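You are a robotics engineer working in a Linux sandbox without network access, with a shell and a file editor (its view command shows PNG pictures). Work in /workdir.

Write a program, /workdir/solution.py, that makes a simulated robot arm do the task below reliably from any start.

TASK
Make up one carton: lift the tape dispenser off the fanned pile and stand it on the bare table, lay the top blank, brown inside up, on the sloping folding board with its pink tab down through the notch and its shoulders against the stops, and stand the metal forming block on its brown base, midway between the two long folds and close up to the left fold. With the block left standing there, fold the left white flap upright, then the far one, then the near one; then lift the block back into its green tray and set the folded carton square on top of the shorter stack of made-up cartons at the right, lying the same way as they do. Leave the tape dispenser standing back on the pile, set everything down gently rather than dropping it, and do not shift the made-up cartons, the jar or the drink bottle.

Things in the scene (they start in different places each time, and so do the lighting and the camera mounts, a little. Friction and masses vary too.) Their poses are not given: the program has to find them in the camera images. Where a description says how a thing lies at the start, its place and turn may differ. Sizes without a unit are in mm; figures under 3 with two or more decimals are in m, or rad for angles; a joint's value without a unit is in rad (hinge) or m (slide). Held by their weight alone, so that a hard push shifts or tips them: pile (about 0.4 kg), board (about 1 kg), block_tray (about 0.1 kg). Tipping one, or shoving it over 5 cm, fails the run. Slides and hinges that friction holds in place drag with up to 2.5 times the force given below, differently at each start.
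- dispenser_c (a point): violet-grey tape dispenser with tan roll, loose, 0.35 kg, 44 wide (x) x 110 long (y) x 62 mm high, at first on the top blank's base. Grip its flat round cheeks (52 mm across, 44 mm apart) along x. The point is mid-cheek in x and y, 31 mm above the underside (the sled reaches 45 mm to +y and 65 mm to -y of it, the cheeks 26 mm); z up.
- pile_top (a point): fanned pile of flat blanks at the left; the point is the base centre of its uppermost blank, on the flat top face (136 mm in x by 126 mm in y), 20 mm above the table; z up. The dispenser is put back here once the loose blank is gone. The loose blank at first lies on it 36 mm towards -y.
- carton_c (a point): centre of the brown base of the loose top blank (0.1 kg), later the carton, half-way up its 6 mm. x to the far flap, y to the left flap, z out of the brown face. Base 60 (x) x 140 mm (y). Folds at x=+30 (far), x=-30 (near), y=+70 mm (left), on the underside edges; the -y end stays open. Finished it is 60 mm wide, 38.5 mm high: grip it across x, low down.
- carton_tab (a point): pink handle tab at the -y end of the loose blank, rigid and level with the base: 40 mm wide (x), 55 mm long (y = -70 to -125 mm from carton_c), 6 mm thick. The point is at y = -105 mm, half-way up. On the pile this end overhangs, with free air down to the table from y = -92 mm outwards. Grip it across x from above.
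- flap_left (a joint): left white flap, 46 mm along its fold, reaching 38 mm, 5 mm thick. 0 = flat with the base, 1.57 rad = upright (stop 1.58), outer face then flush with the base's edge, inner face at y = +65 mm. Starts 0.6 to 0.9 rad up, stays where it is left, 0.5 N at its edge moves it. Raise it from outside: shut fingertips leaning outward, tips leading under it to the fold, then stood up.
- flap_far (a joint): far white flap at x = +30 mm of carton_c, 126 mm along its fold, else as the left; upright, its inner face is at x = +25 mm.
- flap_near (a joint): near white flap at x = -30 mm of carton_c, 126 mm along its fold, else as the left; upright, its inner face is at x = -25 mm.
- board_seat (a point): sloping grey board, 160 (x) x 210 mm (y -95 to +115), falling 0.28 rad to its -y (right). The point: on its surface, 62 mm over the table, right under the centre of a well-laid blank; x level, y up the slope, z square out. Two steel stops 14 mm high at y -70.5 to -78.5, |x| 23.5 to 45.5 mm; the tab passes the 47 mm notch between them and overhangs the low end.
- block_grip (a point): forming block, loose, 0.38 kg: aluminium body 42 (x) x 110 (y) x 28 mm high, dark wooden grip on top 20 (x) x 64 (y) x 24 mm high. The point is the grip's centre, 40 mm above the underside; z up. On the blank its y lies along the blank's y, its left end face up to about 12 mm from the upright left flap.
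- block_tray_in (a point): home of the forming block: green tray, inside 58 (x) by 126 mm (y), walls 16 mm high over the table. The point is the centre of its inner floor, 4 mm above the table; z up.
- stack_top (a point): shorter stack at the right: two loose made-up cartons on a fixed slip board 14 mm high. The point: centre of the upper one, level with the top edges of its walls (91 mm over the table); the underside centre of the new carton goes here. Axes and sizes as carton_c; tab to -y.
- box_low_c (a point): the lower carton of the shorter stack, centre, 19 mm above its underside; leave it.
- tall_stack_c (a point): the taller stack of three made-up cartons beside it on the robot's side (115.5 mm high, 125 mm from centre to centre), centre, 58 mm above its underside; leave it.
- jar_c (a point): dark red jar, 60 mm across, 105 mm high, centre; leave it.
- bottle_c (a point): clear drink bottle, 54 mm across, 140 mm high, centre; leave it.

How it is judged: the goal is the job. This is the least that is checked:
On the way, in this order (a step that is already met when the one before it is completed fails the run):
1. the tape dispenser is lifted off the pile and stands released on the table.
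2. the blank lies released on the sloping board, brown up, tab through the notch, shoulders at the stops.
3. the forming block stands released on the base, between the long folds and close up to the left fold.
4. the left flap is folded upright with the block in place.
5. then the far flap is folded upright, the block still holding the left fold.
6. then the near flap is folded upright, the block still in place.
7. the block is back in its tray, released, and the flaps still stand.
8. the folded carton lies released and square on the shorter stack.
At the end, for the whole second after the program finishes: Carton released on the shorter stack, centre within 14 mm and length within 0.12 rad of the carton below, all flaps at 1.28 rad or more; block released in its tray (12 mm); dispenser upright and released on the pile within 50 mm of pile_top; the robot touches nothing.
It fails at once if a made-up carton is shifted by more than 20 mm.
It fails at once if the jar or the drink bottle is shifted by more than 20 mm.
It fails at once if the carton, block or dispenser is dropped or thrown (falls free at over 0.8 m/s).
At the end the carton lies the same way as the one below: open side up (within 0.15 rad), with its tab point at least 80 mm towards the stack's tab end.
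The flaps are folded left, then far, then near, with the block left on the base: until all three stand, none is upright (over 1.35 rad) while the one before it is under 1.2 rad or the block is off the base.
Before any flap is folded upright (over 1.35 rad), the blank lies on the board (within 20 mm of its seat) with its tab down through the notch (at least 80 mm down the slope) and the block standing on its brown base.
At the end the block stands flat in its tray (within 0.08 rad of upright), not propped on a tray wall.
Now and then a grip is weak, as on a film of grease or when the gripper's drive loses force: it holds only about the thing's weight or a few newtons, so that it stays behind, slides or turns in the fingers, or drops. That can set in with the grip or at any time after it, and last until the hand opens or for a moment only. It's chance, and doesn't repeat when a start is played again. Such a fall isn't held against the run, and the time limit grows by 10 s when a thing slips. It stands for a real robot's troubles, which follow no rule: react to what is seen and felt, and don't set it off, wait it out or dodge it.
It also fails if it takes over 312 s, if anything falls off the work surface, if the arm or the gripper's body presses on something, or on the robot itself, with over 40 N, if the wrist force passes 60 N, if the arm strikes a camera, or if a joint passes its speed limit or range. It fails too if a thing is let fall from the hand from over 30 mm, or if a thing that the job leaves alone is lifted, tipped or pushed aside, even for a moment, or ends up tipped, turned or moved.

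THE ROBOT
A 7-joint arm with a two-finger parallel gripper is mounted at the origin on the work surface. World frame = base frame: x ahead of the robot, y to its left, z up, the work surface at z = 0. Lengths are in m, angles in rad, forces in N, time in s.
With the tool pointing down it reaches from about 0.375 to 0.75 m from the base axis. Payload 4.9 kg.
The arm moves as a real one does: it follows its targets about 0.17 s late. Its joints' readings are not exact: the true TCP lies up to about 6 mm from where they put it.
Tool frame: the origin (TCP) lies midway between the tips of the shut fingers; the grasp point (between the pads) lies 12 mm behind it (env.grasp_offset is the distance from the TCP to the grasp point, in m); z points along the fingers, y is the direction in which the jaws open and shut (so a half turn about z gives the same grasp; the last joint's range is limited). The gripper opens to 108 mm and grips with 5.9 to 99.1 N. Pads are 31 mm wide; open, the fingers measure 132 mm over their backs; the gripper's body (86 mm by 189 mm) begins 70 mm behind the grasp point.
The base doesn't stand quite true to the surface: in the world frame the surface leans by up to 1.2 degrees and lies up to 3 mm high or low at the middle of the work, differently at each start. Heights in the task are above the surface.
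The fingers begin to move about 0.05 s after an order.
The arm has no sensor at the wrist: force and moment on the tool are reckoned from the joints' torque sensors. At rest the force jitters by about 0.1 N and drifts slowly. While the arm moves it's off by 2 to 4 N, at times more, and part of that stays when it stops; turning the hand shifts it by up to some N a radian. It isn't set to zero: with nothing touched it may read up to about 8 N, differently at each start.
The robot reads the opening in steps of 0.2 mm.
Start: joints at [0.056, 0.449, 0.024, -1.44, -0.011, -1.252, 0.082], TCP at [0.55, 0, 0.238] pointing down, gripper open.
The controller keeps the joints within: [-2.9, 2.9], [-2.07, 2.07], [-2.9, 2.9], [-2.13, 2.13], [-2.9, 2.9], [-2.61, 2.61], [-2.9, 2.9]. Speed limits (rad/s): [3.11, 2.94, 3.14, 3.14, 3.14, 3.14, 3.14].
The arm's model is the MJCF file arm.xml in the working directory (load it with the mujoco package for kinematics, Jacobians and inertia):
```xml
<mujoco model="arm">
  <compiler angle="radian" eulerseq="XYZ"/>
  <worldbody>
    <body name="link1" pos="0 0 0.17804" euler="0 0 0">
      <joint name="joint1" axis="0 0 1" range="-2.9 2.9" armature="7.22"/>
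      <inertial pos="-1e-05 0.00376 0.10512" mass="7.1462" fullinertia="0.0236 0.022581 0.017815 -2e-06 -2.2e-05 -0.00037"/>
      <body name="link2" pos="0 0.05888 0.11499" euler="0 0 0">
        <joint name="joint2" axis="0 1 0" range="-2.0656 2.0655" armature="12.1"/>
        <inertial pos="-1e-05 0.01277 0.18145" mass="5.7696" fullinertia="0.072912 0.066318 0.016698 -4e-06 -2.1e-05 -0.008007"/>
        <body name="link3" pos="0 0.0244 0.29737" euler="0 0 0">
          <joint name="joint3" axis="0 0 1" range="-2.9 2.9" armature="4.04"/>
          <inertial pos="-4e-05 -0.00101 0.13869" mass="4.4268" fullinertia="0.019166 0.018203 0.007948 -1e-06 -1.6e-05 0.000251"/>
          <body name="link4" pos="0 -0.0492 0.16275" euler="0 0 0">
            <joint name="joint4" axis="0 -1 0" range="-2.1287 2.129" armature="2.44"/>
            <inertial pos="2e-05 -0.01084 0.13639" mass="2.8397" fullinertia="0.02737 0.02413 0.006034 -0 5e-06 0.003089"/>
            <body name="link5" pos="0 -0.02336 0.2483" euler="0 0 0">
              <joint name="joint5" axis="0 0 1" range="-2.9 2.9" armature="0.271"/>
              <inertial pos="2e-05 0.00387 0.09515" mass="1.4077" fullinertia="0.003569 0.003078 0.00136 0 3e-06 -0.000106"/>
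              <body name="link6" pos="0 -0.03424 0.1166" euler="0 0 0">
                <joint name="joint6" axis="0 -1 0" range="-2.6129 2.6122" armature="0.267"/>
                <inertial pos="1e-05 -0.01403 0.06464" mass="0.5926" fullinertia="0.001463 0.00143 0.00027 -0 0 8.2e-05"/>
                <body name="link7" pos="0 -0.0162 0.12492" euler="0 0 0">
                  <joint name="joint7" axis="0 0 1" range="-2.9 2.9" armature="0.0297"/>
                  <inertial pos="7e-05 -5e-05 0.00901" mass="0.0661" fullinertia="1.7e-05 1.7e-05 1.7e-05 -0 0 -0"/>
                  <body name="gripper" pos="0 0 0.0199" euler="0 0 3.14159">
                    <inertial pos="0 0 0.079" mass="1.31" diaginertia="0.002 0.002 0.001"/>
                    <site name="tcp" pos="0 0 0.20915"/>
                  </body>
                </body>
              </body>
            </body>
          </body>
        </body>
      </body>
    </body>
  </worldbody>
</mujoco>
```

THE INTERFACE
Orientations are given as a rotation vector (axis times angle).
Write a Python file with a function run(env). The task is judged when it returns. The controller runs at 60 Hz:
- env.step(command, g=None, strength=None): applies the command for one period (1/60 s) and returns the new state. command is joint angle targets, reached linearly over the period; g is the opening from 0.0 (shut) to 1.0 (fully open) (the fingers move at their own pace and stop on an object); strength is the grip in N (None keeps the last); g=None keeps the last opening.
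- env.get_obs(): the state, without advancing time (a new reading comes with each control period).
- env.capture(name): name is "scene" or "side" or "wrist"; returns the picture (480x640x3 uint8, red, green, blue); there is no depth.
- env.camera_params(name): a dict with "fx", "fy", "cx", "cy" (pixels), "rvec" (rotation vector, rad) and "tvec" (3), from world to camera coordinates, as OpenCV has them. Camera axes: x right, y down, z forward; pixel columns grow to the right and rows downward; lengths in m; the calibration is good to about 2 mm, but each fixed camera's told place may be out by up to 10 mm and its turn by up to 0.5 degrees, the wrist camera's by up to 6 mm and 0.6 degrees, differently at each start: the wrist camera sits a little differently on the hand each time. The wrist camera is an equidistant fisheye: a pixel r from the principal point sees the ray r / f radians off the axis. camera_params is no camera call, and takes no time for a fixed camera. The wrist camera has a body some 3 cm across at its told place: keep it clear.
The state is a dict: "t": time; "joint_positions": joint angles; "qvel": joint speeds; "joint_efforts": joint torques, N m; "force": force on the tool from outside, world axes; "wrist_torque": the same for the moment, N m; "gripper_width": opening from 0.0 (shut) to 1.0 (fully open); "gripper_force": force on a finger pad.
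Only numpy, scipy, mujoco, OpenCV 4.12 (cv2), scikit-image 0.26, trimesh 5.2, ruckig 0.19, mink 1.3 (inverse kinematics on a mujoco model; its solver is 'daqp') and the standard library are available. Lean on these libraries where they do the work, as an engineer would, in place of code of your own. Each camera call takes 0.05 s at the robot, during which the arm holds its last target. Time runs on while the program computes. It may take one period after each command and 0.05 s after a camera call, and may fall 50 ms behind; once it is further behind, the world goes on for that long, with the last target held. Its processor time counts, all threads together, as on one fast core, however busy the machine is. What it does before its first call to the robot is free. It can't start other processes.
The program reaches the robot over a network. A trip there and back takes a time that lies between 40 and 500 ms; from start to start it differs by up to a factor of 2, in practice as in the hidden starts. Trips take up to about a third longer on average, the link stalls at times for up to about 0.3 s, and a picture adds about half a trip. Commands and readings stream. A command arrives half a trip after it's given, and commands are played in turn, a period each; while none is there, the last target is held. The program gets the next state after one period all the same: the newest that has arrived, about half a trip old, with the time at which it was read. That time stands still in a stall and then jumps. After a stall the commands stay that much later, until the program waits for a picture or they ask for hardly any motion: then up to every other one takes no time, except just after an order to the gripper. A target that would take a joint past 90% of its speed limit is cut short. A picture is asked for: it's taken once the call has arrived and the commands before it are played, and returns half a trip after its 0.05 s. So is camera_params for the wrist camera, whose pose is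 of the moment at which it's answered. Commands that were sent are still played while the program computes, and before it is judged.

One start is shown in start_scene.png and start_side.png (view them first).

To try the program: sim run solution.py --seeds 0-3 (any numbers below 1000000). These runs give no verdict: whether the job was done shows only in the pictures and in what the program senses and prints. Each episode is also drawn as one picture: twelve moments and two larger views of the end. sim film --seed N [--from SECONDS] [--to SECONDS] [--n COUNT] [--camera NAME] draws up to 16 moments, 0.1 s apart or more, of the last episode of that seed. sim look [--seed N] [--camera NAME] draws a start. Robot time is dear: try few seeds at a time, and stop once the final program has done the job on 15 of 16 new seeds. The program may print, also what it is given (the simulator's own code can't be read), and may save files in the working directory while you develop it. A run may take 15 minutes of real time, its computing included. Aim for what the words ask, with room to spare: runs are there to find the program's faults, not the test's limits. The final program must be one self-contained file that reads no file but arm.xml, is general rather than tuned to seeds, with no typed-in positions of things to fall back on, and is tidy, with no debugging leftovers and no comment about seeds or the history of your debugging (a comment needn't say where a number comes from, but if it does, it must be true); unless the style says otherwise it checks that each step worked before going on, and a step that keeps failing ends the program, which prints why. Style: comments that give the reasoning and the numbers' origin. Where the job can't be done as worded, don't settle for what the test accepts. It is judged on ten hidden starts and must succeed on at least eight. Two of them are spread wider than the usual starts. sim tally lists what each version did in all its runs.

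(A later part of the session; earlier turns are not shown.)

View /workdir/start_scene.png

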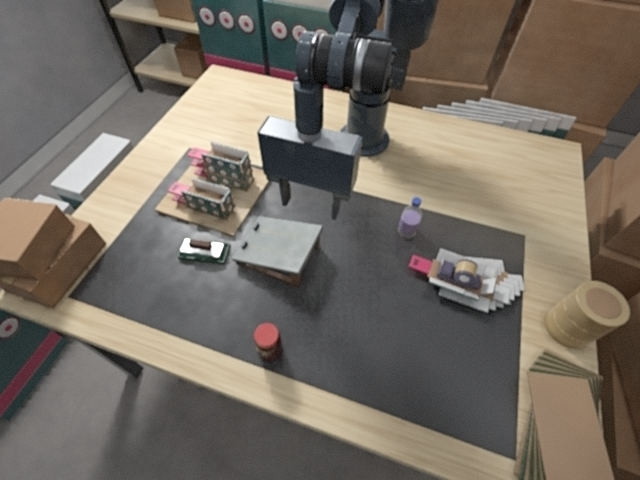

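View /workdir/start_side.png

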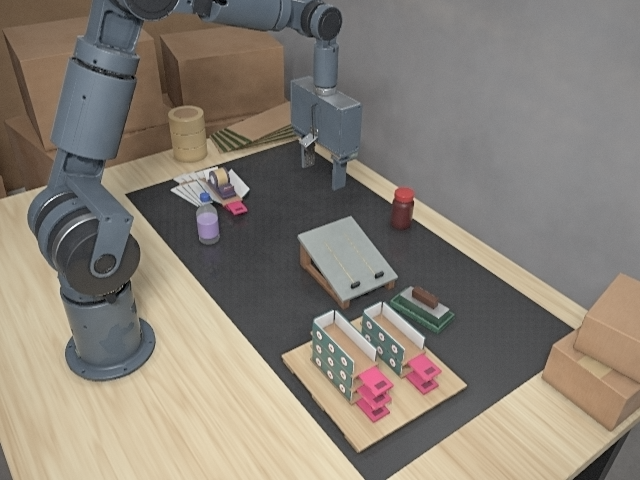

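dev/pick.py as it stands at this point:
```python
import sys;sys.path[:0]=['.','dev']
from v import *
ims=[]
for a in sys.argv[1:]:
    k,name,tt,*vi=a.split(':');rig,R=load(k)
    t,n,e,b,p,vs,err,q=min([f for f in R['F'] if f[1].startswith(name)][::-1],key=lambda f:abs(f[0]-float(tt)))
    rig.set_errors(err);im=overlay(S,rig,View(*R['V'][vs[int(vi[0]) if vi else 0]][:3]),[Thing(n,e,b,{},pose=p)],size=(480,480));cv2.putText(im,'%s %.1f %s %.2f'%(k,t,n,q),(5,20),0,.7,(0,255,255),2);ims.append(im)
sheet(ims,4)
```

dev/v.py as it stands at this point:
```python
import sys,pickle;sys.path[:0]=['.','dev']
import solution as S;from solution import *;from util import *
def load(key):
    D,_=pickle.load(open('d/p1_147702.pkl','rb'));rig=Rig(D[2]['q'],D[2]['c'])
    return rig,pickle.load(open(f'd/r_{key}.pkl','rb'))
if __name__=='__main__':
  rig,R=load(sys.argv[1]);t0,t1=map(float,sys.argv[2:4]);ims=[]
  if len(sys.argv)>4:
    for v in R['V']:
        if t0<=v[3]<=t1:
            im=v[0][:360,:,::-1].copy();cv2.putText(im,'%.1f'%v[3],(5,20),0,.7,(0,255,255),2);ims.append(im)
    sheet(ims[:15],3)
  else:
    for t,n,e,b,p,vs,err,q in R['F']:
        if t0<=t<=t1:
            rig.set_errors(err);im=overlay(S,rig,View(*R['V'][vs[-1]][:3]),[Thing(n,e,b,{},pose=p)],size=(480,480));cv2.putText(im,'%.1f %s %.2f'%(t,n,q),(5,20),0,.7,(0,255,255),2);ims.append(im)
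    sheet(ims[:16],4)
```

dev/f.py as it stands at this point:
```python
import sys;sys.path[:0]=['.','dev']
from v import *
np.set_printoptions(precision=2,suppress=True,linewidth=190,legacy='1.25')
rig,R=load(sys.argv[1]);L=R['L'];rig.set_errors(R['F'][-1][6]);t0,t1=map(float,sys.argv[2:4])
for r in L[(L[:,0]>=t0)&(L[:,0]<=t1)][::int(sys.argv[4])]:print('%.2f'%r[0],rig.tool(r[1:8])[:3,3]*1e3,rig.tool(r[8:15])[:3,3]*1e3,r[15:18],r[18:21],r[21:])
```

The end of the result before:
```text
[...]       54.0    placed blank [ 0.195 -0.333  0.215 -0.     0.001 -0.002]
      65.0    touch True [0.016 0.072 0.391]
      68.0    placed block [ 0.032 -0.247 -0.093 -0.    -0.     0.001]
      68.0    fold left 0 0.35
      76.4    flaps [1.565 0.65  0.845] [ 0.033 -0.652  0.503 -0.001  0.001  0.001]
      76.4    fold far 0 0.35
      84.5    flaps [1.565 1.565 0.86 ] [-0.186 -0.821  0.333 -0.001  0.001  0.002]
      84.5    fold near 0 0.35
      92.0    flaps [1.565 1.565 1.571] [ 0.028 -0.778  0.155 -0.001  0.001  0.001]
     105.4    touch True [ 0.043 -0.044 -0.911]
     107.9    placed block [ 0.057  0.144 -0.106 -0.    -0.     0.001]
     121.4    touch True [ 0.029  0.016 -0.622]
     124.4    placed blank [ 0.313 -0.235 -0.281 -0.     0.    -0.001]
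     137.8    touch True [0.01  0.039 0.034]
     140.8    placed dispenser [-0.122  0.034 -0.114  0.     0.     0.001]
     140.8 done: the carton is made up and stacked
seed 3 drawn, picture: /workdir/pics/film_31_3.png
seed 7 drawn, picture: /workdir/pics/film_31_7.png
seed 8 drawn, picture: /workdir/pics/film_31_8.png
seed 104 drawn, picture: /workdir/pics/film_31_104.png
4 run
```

```bash
cd /workdir; python dev/pick.py 192124:dis:37.9:0 192124:dis:37.9:1 192124:dis:41.3 192124:dis:42.6 192124:blo:87 192124:blo:91.5 177903:blo:72 177903:blo:76.4 177903:dis:169.3 177903:dis:174 177903:blo:91.5:0 177903:blo:91.5:1; cp m.png m2.png; python dev/v.py 192124 93 121 raw; python dev/f.py 192124 40.8 43 10;echo; python dev/f.py 192124 26.5 29 10; echo; python dev/f.py 191175 45 61 25
```

View /workdir/m2.png

View /workdir/m.png

```text
40.80 [409.5  435.26  49.64] [409.57 435.37  49.65] [-0.8  -0.19  4.06] [-0.34 -0.33 -0.1 ] [44.2  13.02]
41.16 [409.52 435.27  50.35] [409.57 435.36  49.65] [-0.61 -0.04  4.14] [-0.37 -0.33 -0.08] [44.2  12.85]
41.33 [409.64 435.32  55.96] [409.57 435.36  49.65] [-0.84 -0.15  4.22] [-0.36 -0.33 -0.09] [44.2  12.85]
41.50 [409.75 435.33  62.8 ] [408.95 434.69  51.05] [ 0.23 -0.25  1.16] [-0.35 -0.61 -0.07] [44.2  12.85]
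41.67 [409.76 435.32  64.63] [409.15 435.23  58.37] [-1.14 -0.32 -0.39] [-0.11 -0.21 -0.13] [44.2  12.85]
41.83 [409.76 435.32  64.64] [409.34 435.65  63.64] [-0.93 -0.97 -0.77] [-0.03 -0.03 -0.1 ] [44.2  12.85]
41.99 [409.76 435.32  64.64] [409.34 435.65  64.37] [-0.96 -0.72 -1.05] [ 0.03 -0.08 -0.11] [44.2  12.85]
42.08 [409.76 435.32  64.64] [409.35 435.62  64.42] [-1.14 -0.41 -1.27] [ 0.09 -0.02 -0.12] [44.2  12.84]
42.33 [409.76 435.32  64.64] [409.4  435.57  64.46] [-2.06  0.29 -0.63] [ 0.25  0.23 -0.11] [44.2  12.85]
42.88 [409.76 435.32  64.64] [409.56 435.34  64.6 ] [-1.96  0.02 -0.7 ] [ 0.15  0.27 -0.09] [44.2  12.85]

26.50 [409.62 434.58  49.67] [409.67 434.65  49.72] [ 1.54 -1.61  4.08] [-0.44 -0.22  0.07] [44.2  24.99]
26.66 [409.62 434.58  49.67] [409.67 434.65  49.72] [ 1.82 -1.7   4.07] [-0.49 -0.27  0.07] [44.2  24.99]
27.02 [409.62 434.59  49.97] [409.67 434.65  49.72] [ 1.83 -1.89  4.05] [-0.48 -0.27  0.07] [44.2  24.99]
27.19 [409.65 434.62  54.52] [409.67 434.65  49.72] [ 1.84 -1.87  3.96] [-0.49 -0.27  0.07] [44.2  24.99]
27.36 [409.65 434.61  61.77] [408.73 433.76  50.19] [ 0.96 -0.33 -2.89] [-0.16 -0.06  0.12] [44.2  24.99]
27.52 [409.63 434.59  64.63] [409.   434.28  56.93] [ 0.51 -1.11 -4.36] [ 0.08 -0.01 -0.02] [44.2  24.99]
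27.69 [409.63 434.59  64.67] [409.4  434.94  63.27] [-0.13 -1.02 -4.35] [ 0.08  0.01 -0.06] [44.2  24.99]
27.86 [409.63 434.59  64.67] [409.26 434.82  64.38] [ 0.59 -1.06 -4.31] [ 0.02 -0.02 -0.  ] [44.2  24.99]
28.23 [409.63 434.59  64.67] [409.44 434.8   64.69] [-0.18 -1.17 -2.48] [-0.01  0.03 -0.05] [44.01 25.  ]
28.57 [409.63 434.59  64.67] [409.49 434.76  64.72] [-0.56 -0.47 -2.24] [ 0.1   0.11 -0.04] [44.01 25.  ]
28.74 [409.63 434.58  64.63] [409.58 434.68  64.73] [-0.67 -0.53 -1.89] [ 0.09  0.14 -0.05] [44.2 12. ]
28.91 [409.67 434.48  64.25] [409.59 434.67  64.73] [-0.67 -0.57 -2.17] [ 0.09  0.11 -0.06] [44.2 12. ]

45.00 [482.   176.76  87.73] [481.81 176.53  54.7 ] [-0.2  -0.   -3.14] [0.79 0.07 0.02] [39.35 45.  ]
45.42 [482.07 176.04 120.39] [482.84 177.16 106.03] [-0.03  0.83 -1.82] [0.79 0.05 0.02] [39.35 45.  ]
45.83 [489.61 100.05 120.39] [482.3  167.71 118.54] [-0.31  3.67 -1.68] [1.06 0.06 0.03] [39.35 45.  ]
46.24 [499.9   -3.61 120.39] [492.11  75.72 120.29] [-0.1   0.83 -0.38] [0.69 0.05 0.02] [39.35 45.  ]
46.66 [501.13 -16.04 120.39] [500.35 -14.19 121.34] [ 0.15 -1.39  0.11] [ 0.35  0.02 -0.01] [39.35 45.  ]
47.08 [501.13 -16.04 120.39] [501.09 -15.04 120.11] [ 0.37 -0.16 -0.07] [0.49 0.02 0.01] [39.35 45.  ]
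47.86 [501.16 -16.05 122.34] [501.13 -16.04 120.38] [ 0.09 -0.3  -0.64] [0.47 0.04 0.  ] [39.35 45.  ]
48.28 [501.53 -20.24 132.4 ] [501.09 -16.25 128.78] [ 0.74 -0.73 -2.06] [ 0.39  0.   -0.01] [39.35 45.  ]
48.68 [507.31 -81.12 132.39] [503.41 -32.87 132.12] [-0.87  2.14 -0.46] [0.65 0.11 0.02] [39.35 45.  ]
49.11 [507.43 -82.36 124.4 ] [506.94 -81.81 132.18] [ 0.63  1.09 -1.25] [0.45 0.   0.01] [39.35 45.  ]
49.53 [507.43 -82.36 124.39] [507.54 -81.69 124.5 ] [ 0.82 -0.38  1.23] [ 0.4  -0.02 -0.01] [39.35 45.  ]
49.92 [507.43 -82.35 124.16] [507.47 -82.3  124.45] [ 0.85 -0.18  1.12] [ 0.41 -0.04 -0.01] [39.35 45.  ]
50.37 [507.33 -80.86 117.46] [507.5  -82.42 123.07] [ 0.68 -0.6   1.91] [ 0.35 -0.03 -0.01] [39.94 12.  ]
50.77 [507.11 -77.75 109.54] [507.21 -80.46 115.55] [ 0.68 -1.57  2.13] [ 0.26 -0.02 -0.01] [39.94 12.  ]
51.18 [506.96 -75.53 101.52] [507.05 -77.28 107.96] [ 0.61 -1.59  2.23] [ 0.27 -0.02 -0.02] [39.94 12.  ]
51.61 [507.01 -75.83  93.24] [506.94 -75.57  99.73] [-0.04 -0.94  0.51] [0.3  0.05 0.  ] [39.94 12.  ]
52.02 [507.07 -76.13  84.9 ] [507.07 -75.68  91.39] [-0.47 -0.51  0.86] [0.41 0.08 0.03] [39.94 12.  ]
52.44 [507.09 -75.93  76.57] [507.07 -76.12  83.07] [-0.35 -0.29  1.32] [0.39 0.07 0.03] [39.94 12.  ]
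52.86 [507.07 -75.41  68.25] [507.07 -75.9   74.72] [-0.67 -1.72  1.29] [0.28 0.1  0.02] [39.94 12.  ]
53.28 [507.03 -74.49  59.97] [507.02 -75.55  66.25] [-0.44 -1.04  1.31] [0.36 0.08 0.03] [39.94 12.  ]
53.69 [506.96 -73.21  51.73] [507.02 -74.28  58.3 ] [-0.68 -1.43  1.07] [0.33 0.1  0.01] [39.94 12.  ]
54.12 [506.85 -71.56  43.56] [506.94 -72.86  49.92] [-0.41 -1.72  1.94] [0.31 0.07 0.01] [39.94 12.  ]
54.52 [506.8  -70.7   39.91] [506.8  -71.21  42.08] [-0.03 -1.63  2.35] [ 0.35  0.03 -0.  ] [39.94 12.  ]
54.95 [506.8  -70.43  38.92] [506.84 -70.67  39.92] [-0.42 -1.72  2.63] [0.33 0.08 0.03] [39.94 12.  ]
55.36 [506.8  -69.99  37.33] [506.82 -70.29  38.5 ] [-0.34 -1.61  2.68] [0.35 0.07 0.01] [39.94 12.  ]
55.78 [506.8  -69.54  35.73] [506.81 -69.84  36.9 ] [-1.04 -1.82  2.81] [0.33 0.11 0.04] [39.94 12.  ]
56.20 [506.78 -69.09  34.13] [506.8  -69.39  35.3 ] [-0.92 -1.9   2.3 ] [0.31 0.12 0.03] [39.94 12.  ]
56.61 [506.76 -68.64  32.53] [506.78 -68.95  33.74] [-0.35 -2.    1.78] [0.31 0.07 0.  ] [39.94 12.  ]
57.02 [506.73 -68.17  30.93] [506.76 -68.49  32.17] [-0.2  -2.42  1.76] [0.27 0.06 0.  ] [39.94 12.  ]
57.44 [506.69 -67.71  29.33] [506.73 -68.02  30.54] [ 0.16 -2.01  1.93] [ 0.3   0.02 -0.01] [39.94 12.  ]
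57.86 [506.74 -67.97  30.26] [506.74 -67.9   29.73] [-1.62 -1.11 12.15] [-0.18  0.38 -0.12] [39.94 12.01]
58.27 [506.74 -67.97  30.26] [506.58 -67.73  29.6 ] [ 0.3  -1.35  2.03] [ 0.38  0.01 -0.01] [58.74  0.  ]
58.69 [506.11 -60.15  54.  ] [506.1  -67.94  30.77] [-0.05 -1.22  0.17] [0.35 0.05 0.  ] [59.9  0. ]
59.11 [505.23 -49.27  87.07] [506.19 -59.6   56.58] [ 1.5  -0.09 -1.48] [ 0.39 -0.04 -0.01] [59.9  0. ]
59.52 [505.23 -49.22 135.6 ] [505.46 -49.45  86.56] [-0.02 -1.36 -0.95] [ 0.31  0.06 -0.  ] [59.9  0. ]
59.95 [504.69 -49.35 164.99] [506.07 -49.5  146.89] [-0.02  0.05  0.82] [0.37 0.05 0.01] [59.9  0. ]
60.37 [489.77 -53.04 165.  ] [500.65 -47.6  162.64] [ 1.2  -0.   -1.67] [ 0.32 -0.04 -0.02] [59.9  0. ]
60.77 [480.33 -55.37 164.95] [484.19 -54.31 164.2 ] [0.97 1.11 1.96] [-0.03 -0.05 -0.04] [59.9  0. ]
```

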